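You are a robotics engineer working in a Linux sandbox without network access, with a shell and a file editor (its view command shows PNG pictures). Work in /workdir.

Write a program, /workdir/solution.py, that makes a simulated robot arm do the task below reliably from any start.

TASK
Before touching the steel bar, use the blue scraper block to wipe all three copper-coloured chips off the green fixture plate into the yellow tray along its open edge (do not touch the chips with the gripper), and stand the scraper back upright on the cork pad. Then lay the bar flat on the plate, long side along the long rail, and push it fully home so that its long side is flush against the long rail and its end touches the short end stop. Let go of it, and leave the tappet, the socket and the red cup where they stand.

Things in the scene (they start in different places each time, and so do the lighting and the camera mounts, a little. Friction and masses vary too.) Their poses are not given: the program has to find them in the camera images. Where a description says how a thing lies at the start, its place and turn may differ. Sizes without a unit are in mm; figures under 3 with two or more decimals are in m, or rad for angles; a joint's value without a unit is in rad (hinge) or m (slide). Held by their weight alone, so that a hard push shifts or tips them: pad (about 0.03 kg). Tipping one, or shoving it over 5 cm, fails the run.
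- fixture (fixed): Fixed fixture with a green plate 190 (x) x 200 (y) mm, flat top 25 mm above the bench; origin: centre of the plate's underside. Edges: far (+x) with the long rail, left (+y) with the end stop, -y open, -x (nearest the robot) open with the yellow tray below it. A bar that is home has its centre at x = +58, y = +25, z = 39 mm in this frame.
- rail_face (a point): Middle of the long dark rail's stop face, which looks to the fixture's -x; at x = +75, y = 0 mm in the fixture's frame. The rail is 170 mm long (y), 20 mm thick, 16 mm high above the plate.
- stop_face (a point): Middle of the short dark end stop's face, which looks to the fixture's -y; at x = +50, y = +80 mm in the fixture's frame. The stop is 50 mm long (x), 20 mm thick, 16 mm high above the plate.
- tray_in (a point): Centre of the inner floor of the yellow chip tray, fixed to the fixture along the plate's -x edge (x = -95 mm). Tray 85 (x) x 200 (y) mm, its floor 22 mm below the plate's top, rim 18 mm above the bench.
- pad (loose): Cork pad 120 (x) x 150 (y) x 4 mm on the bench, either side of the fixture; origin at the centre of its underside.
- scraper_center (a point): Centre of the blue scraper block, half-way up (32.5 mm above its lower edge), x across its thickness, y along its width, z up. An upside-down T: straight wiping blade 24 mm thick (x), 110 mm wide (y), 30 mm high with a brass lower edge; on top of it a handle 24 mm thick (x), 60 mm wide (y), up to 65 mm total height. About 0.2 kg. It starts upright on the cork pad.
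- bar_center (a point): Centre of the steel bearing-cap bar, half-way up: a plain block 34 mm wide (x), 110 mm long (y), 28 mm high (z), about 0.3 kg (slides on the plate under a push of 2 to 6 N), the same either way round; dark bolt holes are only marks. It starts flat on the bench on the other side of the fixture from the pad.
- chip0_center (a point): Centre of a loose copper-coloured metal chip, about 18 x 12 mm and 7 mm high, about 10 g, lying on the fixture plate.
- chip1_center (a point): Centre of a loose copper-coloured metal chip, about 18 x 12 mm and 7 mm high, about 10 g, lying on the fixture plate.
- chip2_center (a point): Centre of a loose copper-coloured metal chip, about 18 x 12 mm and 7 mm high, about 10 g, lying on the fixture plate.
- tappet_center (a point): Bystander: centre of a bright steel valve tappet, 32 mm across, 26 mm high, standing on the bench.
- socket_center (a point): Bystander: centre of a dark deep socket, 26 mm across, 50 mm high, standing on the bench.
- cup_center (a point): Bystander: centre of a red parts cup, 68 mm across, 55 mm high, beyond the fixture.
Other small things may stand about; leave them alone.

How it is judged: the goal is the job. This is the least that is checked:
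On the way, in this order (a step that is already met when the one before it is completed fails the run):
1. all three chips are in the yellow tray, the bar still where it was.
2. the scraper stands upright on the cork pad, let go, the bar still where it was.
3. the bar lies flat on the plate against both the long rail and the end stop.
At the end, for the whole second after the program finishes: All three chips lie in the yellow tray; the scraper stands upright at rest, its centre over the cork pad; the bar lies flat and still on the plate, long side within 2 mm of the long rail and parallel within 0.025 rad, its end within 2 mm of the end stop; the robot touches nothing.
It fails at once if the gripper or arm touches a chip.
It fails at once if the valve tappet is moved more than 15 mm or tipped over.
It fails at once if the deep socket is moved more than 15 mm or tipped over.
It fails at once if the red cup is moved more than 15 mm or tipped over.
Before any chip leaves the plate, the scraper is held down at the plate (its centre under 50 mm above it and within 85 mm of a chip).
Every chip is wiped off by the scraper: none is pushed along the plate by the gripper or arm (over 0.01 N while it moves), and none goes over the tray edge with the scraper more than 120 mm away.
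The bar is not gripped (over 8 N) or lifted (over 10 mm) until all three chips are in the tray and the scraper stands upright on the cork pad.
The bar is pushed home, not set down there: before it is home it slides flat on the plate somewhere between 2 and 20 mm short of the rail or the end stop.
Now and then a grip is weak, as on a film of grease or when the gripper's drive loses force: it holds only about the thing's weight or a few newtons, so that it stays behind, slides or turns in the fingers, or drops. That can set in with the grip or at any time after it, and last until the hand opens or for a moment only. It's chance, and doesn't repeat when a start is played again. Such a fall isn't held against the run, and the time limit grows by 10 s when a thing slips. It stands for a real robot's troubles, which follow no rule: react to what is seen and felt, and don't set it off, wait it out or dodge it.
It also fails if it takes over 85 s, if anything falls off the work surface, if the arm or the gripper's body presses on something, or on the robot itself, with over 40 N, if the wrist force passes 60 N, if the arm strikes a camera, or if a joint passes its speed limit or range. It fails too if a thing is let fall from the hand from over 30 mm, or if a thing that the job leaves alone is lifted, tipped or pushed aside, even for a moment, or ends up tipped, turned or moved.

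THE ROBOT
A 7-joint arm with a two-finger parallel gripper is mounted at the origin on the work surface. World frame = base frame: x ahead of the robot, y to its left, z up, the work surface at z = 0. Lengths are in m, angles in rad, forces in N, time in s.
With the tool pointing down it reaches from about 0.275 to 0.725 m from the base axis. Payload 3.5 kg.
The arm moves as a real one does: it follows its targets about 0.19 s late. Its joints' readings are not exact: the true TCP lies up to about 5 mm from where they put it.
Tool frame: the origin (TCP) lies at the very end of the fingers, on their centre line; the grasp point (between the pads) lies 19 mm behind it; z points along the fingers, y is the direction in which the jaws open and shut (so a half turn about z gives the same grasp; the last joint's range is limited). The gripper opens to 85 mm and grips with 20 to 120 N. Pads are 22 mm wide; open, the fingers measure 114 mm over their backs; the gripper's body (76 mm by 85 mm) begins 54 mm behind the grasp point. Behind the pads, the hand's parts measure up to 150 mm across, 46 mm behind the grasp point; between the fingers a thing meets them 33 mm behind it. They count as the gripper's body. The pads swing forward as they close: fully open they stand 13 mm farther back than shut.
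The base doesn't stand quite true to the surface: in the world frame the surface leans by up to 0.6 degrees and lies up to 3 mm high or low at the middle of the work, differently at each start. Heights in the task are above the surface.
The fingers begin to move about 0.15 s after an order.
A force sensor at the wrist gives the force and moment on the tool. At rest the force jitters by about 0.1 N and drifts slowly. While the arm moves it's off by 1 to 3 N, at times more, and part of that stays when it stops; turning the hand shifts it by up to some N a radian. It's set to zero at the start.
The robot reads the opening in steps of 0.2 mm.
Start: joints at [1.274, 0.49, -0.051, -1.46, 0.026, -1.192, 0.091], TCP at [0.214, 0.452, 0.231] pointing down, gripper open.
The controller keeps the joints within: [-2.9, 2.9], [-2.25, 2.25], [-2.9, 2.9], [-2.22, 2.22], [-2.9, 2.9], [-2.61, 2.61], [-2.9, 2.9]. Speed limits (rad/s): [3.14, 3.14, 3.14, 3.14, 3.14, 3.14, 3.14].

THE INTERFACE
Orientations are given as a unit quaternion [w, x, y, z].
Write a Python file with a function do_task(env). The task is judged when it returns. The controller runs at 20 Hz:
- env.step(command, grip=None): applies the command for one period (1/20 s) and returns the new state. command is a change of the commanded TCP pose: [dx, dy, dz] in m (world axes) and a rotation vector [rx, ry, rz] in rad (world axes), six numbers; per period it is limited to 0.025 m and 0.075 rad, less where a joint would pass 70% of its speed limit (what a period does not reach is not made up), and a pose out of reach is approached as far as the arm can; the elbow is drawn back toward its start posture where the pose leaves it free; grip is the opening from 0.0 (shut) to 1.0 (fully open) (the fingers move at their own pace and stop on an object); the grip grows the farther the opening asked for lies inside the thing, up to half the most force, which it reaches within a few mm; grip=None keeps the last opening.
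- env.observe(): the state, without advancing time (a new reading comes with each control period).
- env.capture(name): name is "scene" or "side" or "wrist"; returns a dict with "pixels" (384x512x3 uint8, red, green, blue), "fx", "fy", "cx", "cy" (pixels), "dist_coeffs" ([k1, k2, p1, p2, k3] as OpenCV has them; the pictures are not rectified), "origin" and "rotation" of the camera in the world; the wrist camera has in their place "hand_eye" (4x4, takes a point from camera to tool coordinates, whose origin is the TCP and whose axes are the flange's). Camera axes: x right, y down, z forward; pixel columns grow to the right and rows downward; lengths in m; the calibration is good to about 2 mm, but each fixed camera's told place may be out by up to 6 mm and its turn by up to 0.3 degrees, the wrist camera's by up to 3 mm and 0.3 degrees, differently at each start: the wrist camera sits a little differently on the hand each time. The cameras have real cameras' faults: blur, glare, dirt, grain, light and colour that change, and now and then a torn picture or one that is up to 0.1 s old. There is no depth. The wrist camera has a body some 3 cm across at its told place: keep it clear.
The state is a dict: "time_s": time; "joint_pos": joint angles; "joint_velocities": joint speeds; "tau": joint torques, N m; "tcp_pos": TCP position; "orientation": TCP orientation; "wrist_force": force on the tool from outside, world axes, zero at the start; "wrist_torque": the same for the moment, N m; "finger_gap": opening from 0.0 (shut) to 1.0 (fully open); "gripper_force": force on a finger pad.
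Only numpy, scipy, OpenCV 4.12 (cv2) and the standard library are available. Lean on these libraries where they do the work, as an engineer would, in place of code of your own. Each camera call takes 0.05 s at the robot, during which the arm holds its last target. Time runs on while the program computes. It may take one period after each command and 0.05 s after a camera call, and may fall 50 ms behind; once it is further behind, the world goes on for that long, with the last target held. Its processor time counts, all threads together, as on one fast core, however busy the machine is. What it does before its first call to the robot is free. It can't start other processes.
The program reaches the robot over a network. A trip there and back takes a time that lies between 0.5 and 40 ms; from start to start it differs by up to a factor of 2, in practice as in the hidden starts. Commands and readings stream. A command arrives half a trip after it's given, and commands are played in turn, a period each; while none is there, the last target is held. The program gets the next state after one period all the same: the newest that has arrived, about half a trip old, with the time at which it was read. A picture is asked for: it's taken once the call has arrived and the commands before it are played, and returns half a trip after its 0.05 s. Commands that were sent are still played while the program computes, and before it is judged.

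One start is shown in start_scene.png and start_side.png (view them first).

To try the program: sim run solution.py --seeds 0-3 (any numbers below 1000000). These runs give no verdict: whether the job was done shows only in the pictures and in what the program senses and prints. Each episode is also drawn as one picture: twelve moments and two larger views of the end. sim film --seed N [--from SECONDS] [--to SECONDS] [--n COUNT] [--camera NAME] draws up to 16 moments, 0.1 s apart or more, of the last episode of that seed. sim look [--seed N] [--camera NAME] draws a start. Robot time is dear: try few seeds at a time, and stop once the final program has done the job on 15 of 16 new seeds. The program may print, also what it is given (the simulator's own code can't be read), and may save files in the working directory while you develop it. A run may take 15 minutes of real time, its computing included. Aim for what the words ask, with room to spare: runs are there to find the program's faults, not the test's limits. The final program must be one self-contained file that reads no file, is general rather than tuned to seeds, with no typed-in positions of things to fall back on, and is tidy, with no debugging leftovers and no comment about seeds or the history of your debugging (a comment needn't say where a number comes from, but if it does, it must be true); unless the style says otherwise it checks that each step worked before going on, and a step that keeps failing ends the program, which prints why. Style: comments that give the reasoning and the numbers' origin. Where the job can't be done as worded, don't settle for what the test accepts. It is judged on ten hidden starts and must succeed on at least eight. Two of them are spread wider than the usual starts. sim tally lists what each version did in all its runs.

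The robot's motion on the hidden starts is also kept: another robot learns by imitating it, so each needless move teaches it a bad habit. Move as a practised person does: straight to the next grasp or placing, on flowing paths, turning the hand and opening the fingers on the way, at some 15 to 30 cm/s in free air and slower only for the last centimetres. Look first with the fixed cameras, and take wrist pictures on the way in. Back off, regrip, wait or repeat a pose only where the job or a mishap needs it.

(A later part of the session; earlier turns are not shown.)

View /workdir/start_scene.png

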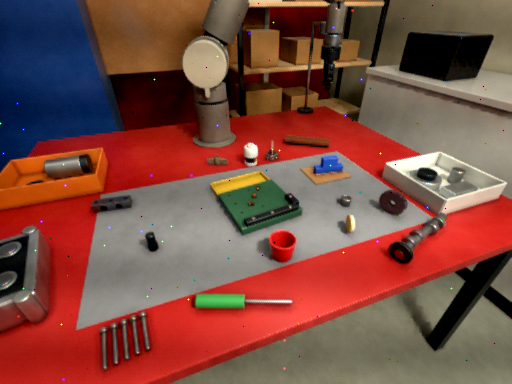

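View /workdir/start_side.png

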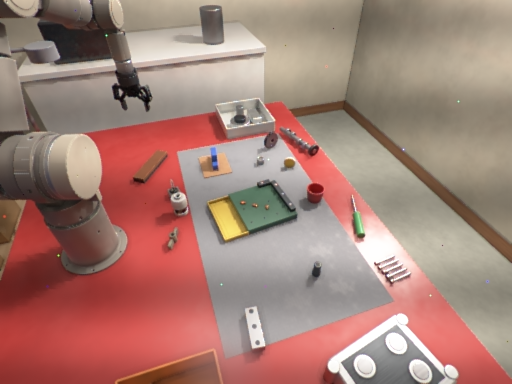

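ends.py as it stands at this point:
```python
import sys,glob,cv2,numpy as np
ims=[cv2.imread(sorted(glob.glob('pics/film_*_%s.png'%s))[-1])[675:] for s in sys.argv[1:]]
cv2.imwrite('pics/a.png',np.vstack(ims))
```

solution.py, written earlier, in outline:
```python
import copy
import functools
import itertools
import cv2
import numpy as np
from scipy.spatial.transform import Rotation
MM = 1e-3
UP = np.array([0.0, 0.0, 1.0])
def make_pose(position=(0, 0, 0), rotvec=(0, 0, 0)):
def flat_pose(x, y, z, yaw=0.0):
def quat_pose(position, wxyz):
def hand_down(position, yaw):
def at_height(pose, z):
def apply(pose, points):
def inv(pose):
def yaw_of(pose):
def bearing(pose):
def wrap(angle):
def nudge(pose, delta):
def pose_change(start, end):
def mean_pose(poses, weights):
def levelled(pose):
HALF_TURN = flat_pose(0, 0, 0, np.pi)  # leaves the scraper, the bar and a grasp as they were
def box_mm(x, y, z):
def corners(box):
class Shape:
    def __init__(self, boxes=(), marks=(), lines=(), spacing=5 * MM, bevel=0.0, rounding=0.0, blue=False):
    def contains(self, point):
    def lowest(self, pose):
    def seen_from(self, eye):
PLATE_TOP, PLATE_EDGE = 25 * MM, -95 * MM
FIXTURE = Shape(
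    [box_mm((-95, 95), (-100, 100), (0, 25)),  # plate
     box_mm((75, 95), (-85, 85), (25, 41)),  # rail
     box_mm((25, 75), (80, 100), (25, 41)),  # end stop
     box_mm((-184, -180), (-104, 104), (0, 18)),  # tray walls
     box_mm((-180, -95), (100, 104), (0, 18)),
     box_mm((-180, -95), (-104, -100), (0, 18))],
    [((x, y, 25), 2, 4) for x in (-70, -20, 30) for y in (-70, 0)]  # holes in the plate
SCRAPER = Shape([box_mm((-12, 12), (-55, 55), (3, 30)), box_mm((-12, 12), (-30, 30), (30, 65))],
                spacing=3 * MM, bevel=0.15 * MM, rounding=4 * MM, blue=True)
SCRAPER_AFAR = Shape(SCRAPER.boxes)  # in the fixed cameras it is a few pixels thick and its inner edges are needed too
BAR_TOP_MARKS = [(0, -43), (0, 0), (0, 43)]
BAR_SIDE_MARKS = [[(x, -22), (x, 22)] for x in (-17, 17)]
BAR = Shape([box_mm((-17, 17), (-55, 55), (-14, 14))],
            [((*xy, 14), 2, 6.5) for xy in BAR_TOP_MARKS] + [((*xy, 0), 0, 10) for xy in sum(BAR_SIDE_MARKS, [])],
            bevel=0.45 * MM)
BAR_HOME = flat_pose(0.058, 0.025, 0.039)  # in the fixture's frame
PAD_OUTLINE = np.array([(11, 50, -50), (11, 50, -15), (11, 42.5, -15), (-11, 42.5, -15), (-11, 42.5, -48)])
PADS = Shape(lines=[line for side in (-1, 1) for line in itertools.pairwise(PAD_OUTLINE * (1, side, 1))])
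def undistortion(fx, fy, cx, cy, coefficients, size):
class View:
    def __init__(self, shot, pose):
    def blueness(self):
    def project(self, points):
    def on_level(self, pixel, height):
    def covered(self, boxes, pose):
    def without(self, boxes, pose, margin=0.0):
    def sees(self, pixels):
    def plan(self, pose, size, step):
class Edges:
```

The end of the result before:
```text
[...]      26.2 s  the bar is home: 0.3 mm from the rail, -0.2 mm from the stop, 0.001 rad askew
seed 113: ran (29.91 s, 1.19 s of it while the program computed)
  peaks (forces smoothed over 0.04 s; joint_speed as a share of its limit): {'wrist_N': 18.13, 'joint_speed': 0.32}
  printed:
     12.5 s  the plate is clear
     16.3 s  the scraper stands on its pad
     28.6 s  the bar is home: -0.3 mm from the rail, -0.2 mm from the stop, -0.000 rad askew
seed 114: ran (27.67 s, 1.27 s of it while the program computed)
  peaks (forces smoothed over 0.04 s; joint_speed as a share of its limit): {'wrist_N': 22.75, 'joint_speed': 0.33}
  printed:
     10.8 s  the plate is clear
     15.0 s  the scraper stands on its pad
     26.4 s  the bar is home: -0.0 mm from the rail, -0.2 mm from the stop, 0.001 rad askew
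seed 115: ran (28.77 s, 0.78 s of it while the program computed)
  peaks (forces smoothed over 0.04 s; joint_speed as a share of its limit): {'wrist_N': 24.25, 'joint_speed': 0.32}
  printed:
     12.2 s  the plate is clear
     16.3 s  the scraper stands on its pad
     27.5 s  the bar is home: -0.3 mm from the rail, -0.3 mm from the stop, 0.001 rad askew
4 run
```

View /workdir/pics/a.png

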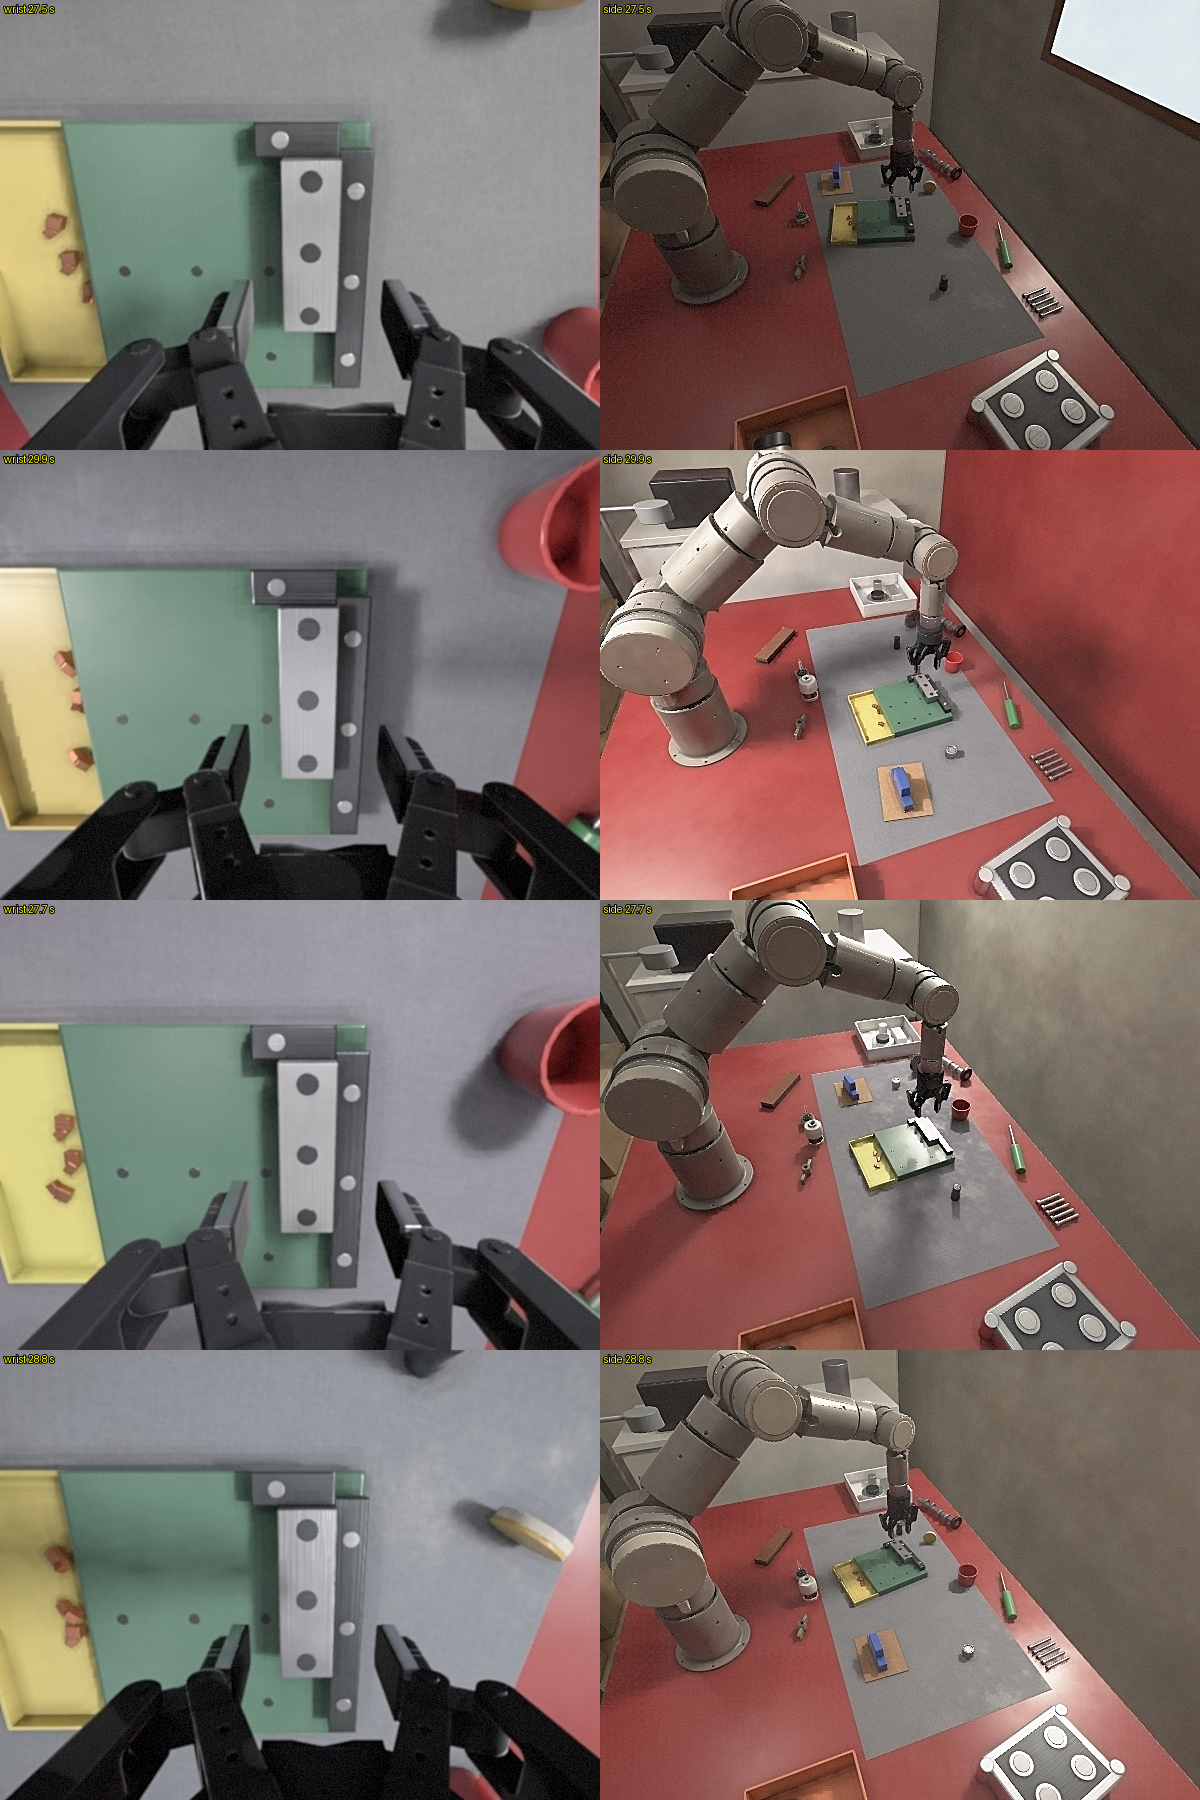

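```bash
cd /workdir && sim run solution.py --seeds 116-119 2>&1 | grep -v drawn; python ends.py 116 117 118 119
```

View /workdir/pics/a.png

```text
seed 116: ran (30.02 s, 1.21 s of it while the program computed)
  peaks (forces smoothed over 0.04 s; joint_speed as a share of its limit): {'wrist_N': 20.88, 'joint_speed': 0.33}
  printed:
     13.2 s  the plate is clear
     17.3 s  the scraper stands on its pad
     28.7 s  the bar is home: -0.4 mm from the rail, 0.1 mm from the stop, -0.000 rad askew
seed 117: ran (30.28 s, 0.39 s of it while the program computed)
  peaks (forces smoothed over 0.04 s; joint_speed as a share of its limit): {'wrist_N': 24.82, 'joint_speed': 0.33}
  printed:
     11.4 s  the plate is clear
     15.2 s  the scraper stands on its pad
     20.8 s  seat_bar: the grip gave way as it was lifted
     29.0 s  the bar is home: -0.3 mm from the rail, 0.2 mm from the stop, 0.004 rad askew
seed 118: ran (27.21 s, 0.45 s of it while the program computed)
  peaks (forces smoothed over 0.04 s; joint_speed as a share of its limit): {'wrist_N': 34.6, 'joint_speed': 0.35}
  printed:
     11.2 s  the plate is clear
     15.2 s  the scraper stands on its pad
     25.9 s  the bar is home: -0.4 mm from the rail, -0.3 mm from the stop, -0.002 rad askew
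seed 119: ran (26.87 s, 0.3 s of it while the program computed)
  peaks (forces smoothed over 0.04 s; joint_speed as a share of its limit): {'wrist_N': 27.74, 'joint_speed': 0.26}
  printed:
      9.4 s  the plate is clear
     13.2 s  the scraper stands on its pad
     25.6 s  the bar is home: -0.4 mm from the rail, 0.1 mm from the stop, 0.004 rad askew
4 run
```

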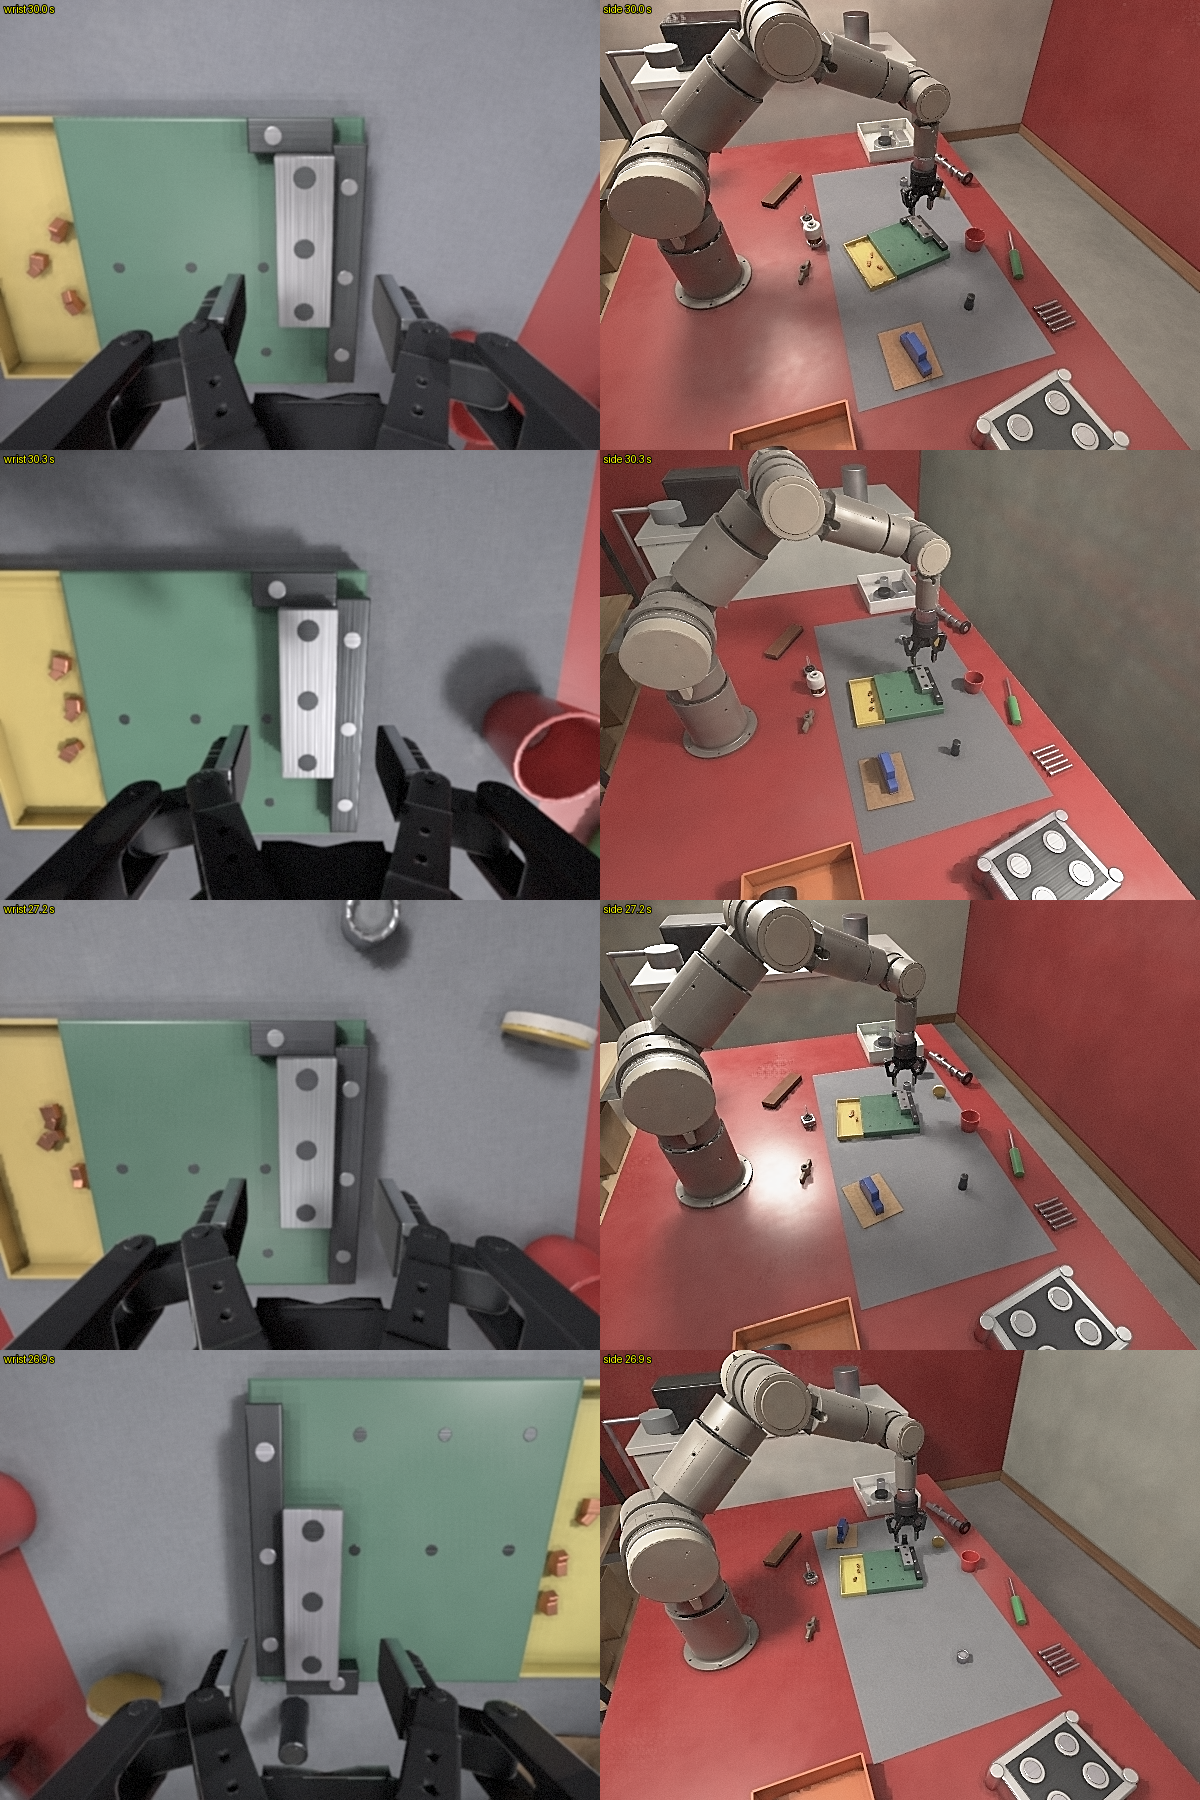

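```bash
cd /workdir && sim run solution.py --seeds 120-123 2>&1 | grep -v drawn; python ends.py 120 121 122 123
```

View /workdir/pics/a.png

```text
seed 120: ran (28.28 s, 0.54 s of it while the program computed)
  peaks (forces smoothed over 0.04 s; joint_speed as a share of its limit): {'wrist_N': 16.96, 'joint_speed': 0.27}
  printed:
      5.2 s  clear_plate: the grip gave way as it was lifted
     11.8 s  the plate is clear
     15.8 s  the scraper stands on its pad
     27.0 s  the bar is home: -0.4 mm from the rail, -0.1 mm from the stop, 0.012 rad askew
seed 121: ran (30.12 s, 0.59 s of it while the program computed)
  peaks (forces smoothed over 0.04 s; joint_speed as a share of its limit): {'wrist_N': 19.08, 'joint_speed': 0.33}
  printed:
     12.2 s  the plate is clear
     16.2 s  the scraper stands on its pad
     28.8 s  the bar is home: -0.1 mm from the rail, 0.0 mm from the stop, 0.003 rad askew
seed 122: ran (26.92 s, 0.78 s of it while the program computed)
  peaks (forces smoothed over 0.04 s; joint_speed as a share of its limit): {'wrist_N': 22.59, 'joint_speed': 0.27}
  printed:
     10.5 s  the plate is clear
     14.7 s  the scraper stands on its pad
     25.6 s  the bar is home: -0.0 mm from the rail, -0.1 mm from the stop, 0.001 rad askew
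seed 123: ran (29.97 s, 0.72 s of it while the program computed)
  peaks (forces smoothed over 0.04 s; joint_speed as a share of its limit): {'wrist_N': 16.38, 'joint_speed': 0.33}
  printed:
     11.9 s  the plate is clear
     16.0 s  the scraper stands on its pad
     28.6 s  the bar is home: -0.4 mm from the rail, 0.1 mm from the stop, 0.002 rad askew
4 run
```

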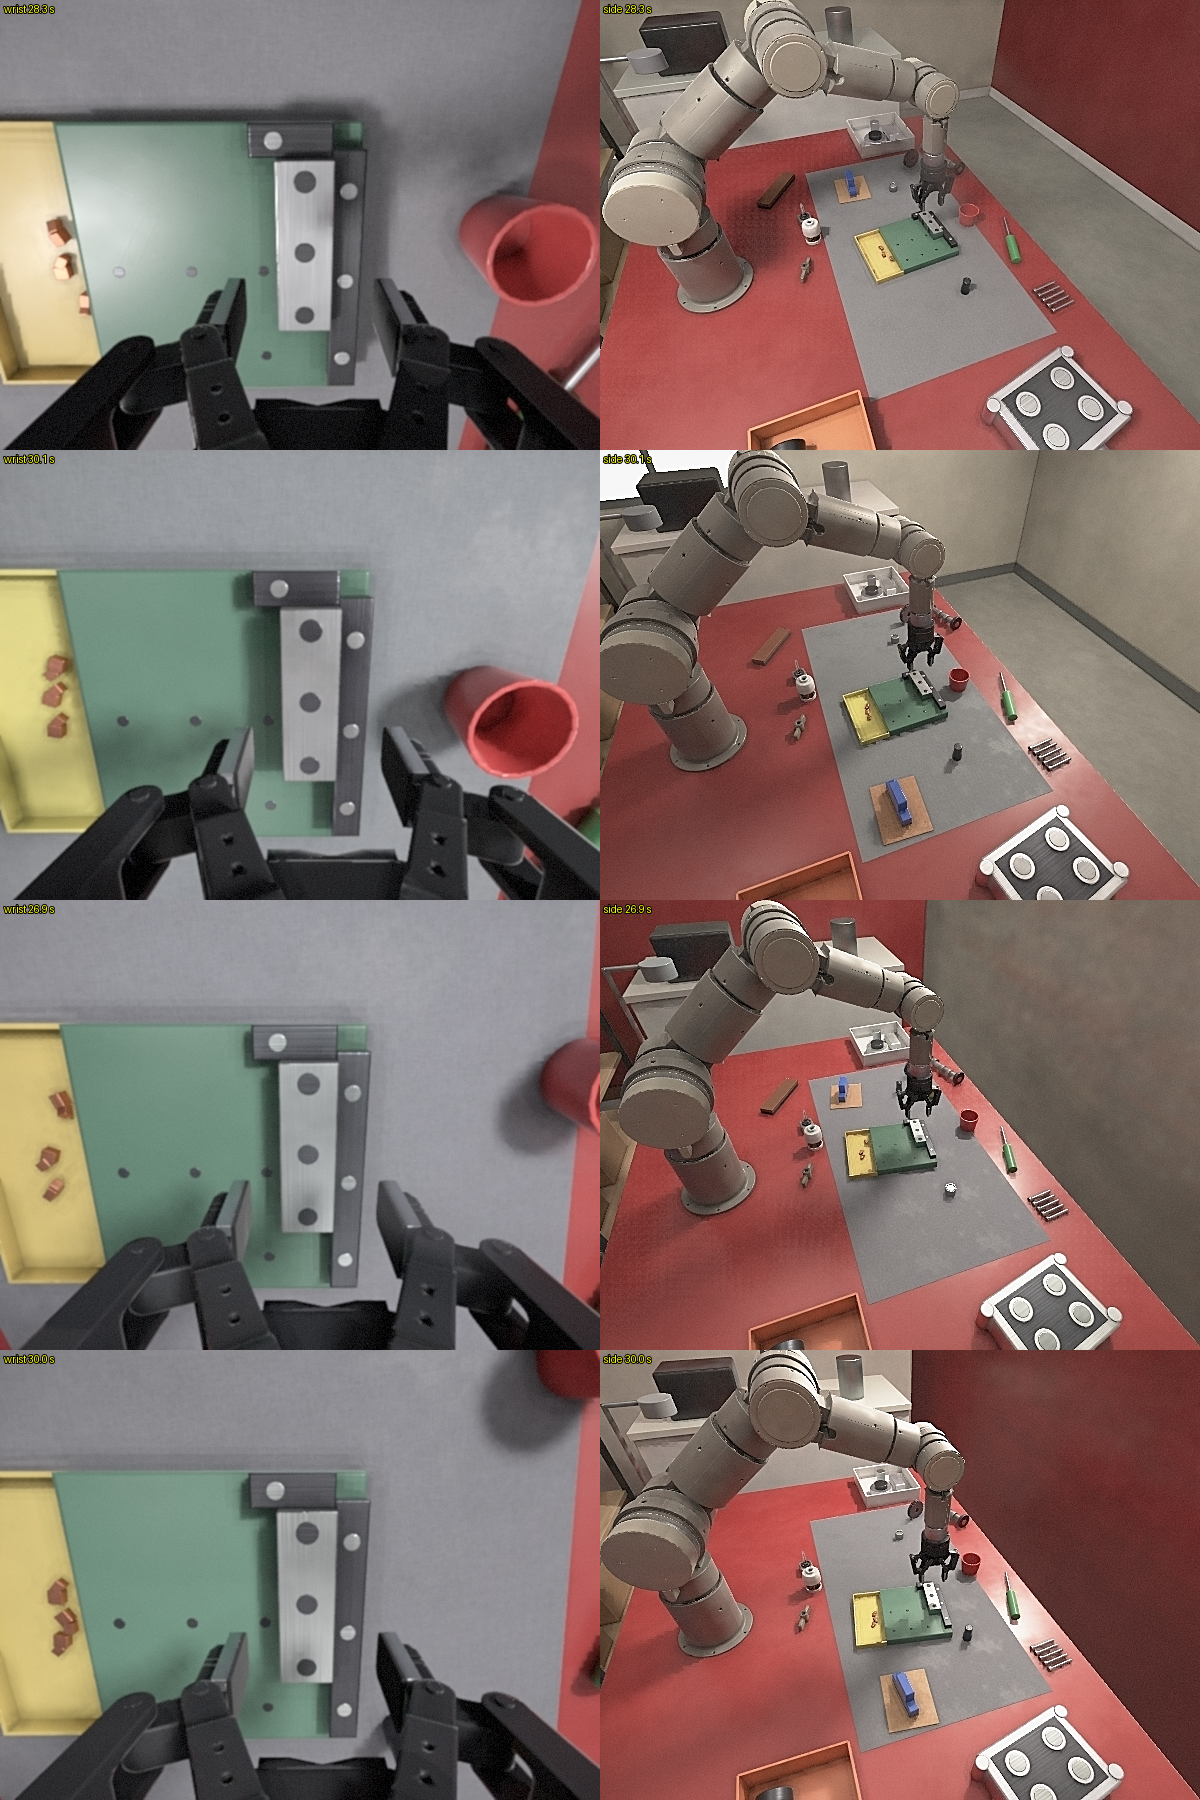

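```bash
cd /workdir && sim run solution.py --seeds 124-127 2>&1 | grep -v drawn; python ends.py 124 125 126 127; sim tally | tail -7
```

View /workdir/pics/a.png

```text
seed 124: ran (31.14 s, 2.17 s of it while the program computed)
  peaks (forces smoothed over 0.04 s; joint_speed as a share of its limit): {'wrist_N': 9.94, 'joint_speed': 0.35}
  printed:
      9.9 s  the plate is clear
     14.0 s  the scraper stands on its pad
     18.2 s  seat_bar: it is not where it was expected
     22.0 s  seat_bar: it is not where it was expected
     25.9 s  seat_bar: it is not where it was expected
     29.7 s  seat_bar: it is not where it was expected
    Stopped: seat_bar failed 4 times, the last because it is not where it was expected.
seed 125: ran (26.89 s, 0.57 s of it while the program computed)
  peaks (forces smoothed over 0.04 s; joint_speed as a share of its limit): {'wrist_N': 32.44, 'joint_speed': 0.32}
  printed:
     10.6 s  the plate is clear
     14.3 s  the scraper stands on its pad
     25.6 s  the bar is home: -0.2 mm from the rail, -0.3 mm from the stop, -0.001 rad askew
seed 126: ran (26.57 s, 0.54 s of it while the program computed)
  peaks (forces smoothed over 0.04 s; joint_speed as a share of its limit): {'wrist_N': 21.78, 'joint_speed': 0.29}
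  printed:
     10.1 s  the plate is clear
     14.0 s  the scraper stands on its pad
     25.3 s  the bar is home: -0.3 mm from the rail, -0.2 mm from the stop, 0.001 rad askew
seed 127: ran (27.85 s, 0.5 s of it while the program computed)
  peaks (forces smoothed over 0.04 s; joint_speed as a share of its limit): {'wrist_N': 18.16, 'joint_speed': 0.32}
  printed:
     10.0 s  the plate is clear
     14.2 s  the scraper stands on its pad
     26.5 s  the bar is home: -0.3 mm from the rail, 0.1 mm from the stop, 0.002 rad askew
4 run
version 5, dev.py: 8 runs, on seeds 1-8; peak wrist force 26 N, highest fall 8 mm, largest shift of a thing to be left alone 0 mm
version 6, dev.py: 8 runs, on seeds 0,9-15; peak wrist force 25 N, highest fall 31 mm, largest shift of a thing to be left alone 0 mm
version 7, dev.py: 3 runs, on seeds 16-18; peak wrist force 25 N, highest fall 8 mm, largest shift of a thing to be left alone 0 mm
version 8, dev.py: 8 runs, on seeds 19-24,108; peak wrist force 61 N, highest fall 34 mm, largest shift of a thing to be left alone 0 mm
version 9, solution.py: 8 runs, on seeds 100-107; peak wrist force 24 N, highest fall 7 mm, largest shift of a thing to be left alone 0 mm
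version 10, solution.py: 4 runs, on seeds 108-111; peak wrist force 24 N, highest fall 8 mm, largest shift of a thing to be left alone 0 mm
version 11, solution.py as it stands: 16 runs, on seeds 112-127; peak wrist force 35 N, highest fall 9 mm, largest shift of a thing to be left alone 0 mm
```

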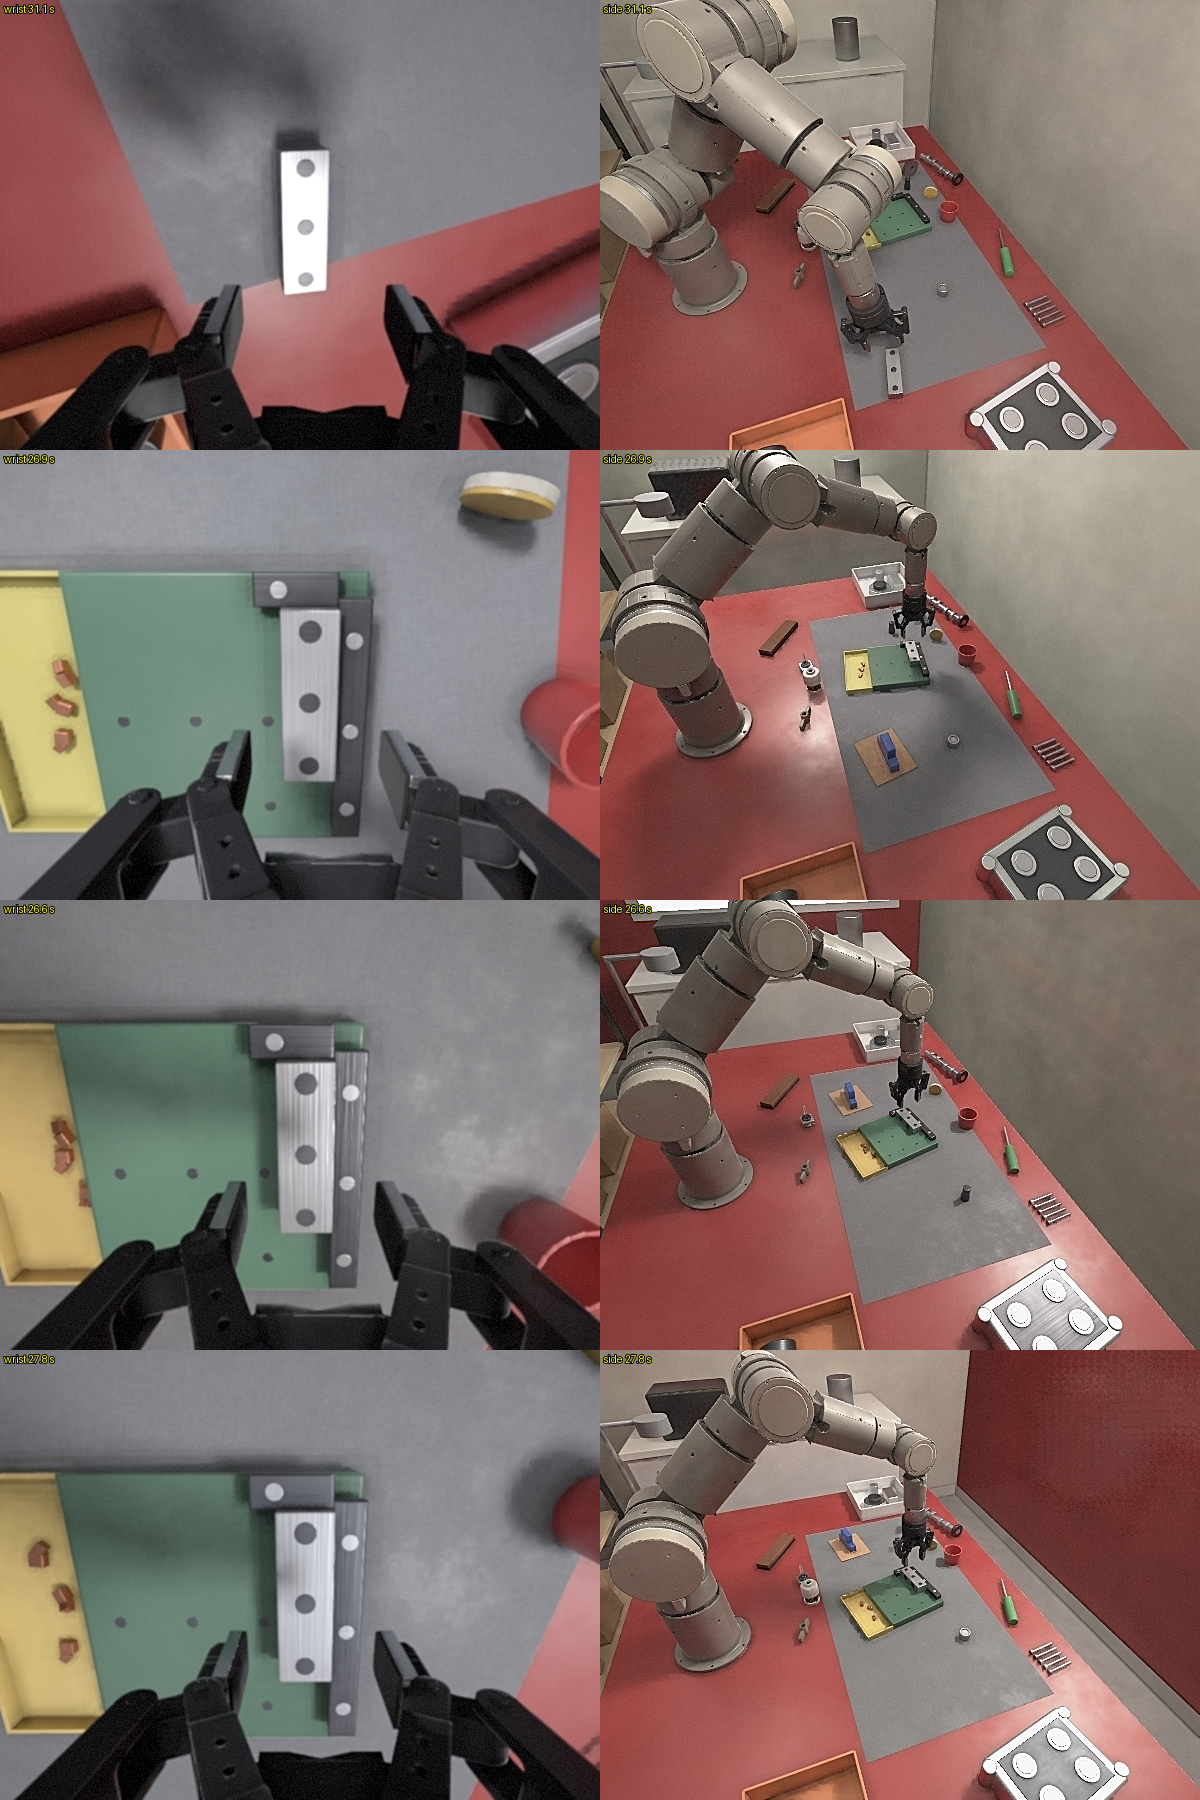

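```bash
cd /workdir && sim film --seed 124 --from 17.2 --to 23 --n 12 --camera wrist | tail -1; rm -f v1.py; python -c "import solution"; grep -n "^import\|^from" solution.py; wc -l solution.py
```

View /workdir/pics/part_6_124.png

```text
picture: /workdir/pics/part_6_124.png
8:import copy
9:import functools
10:import itertools
12:import cv2
13:import numpy as np
14:from scipy.spatial.transform import Rotation
1280 solution.py
```

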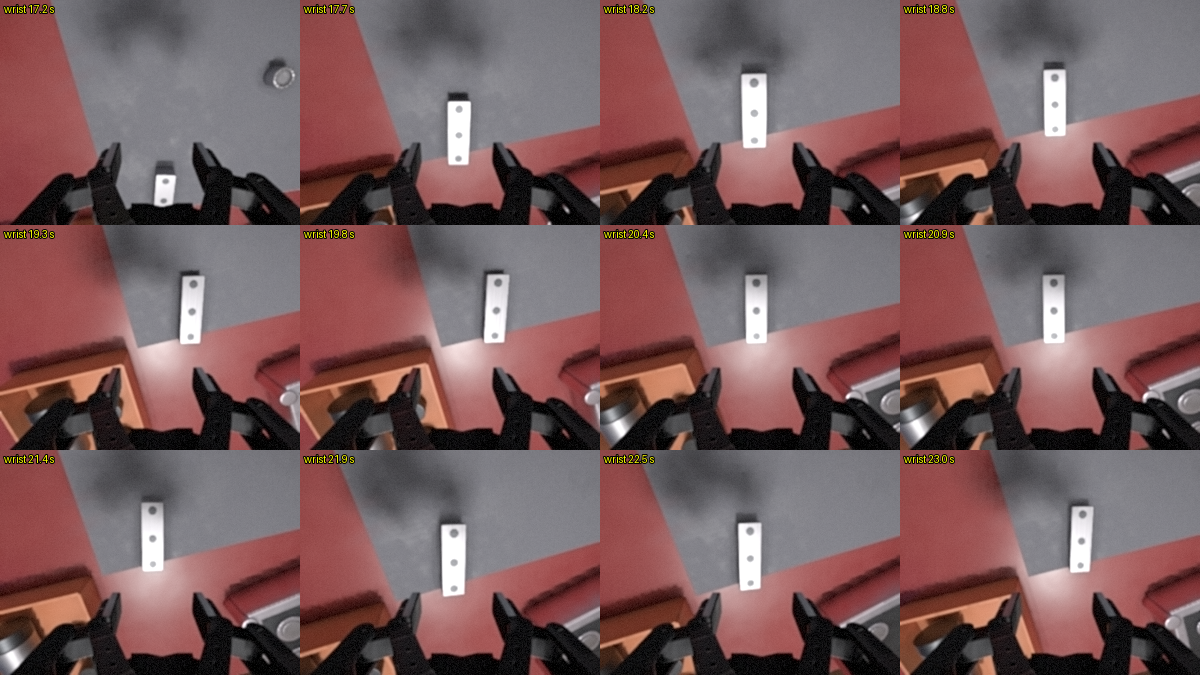

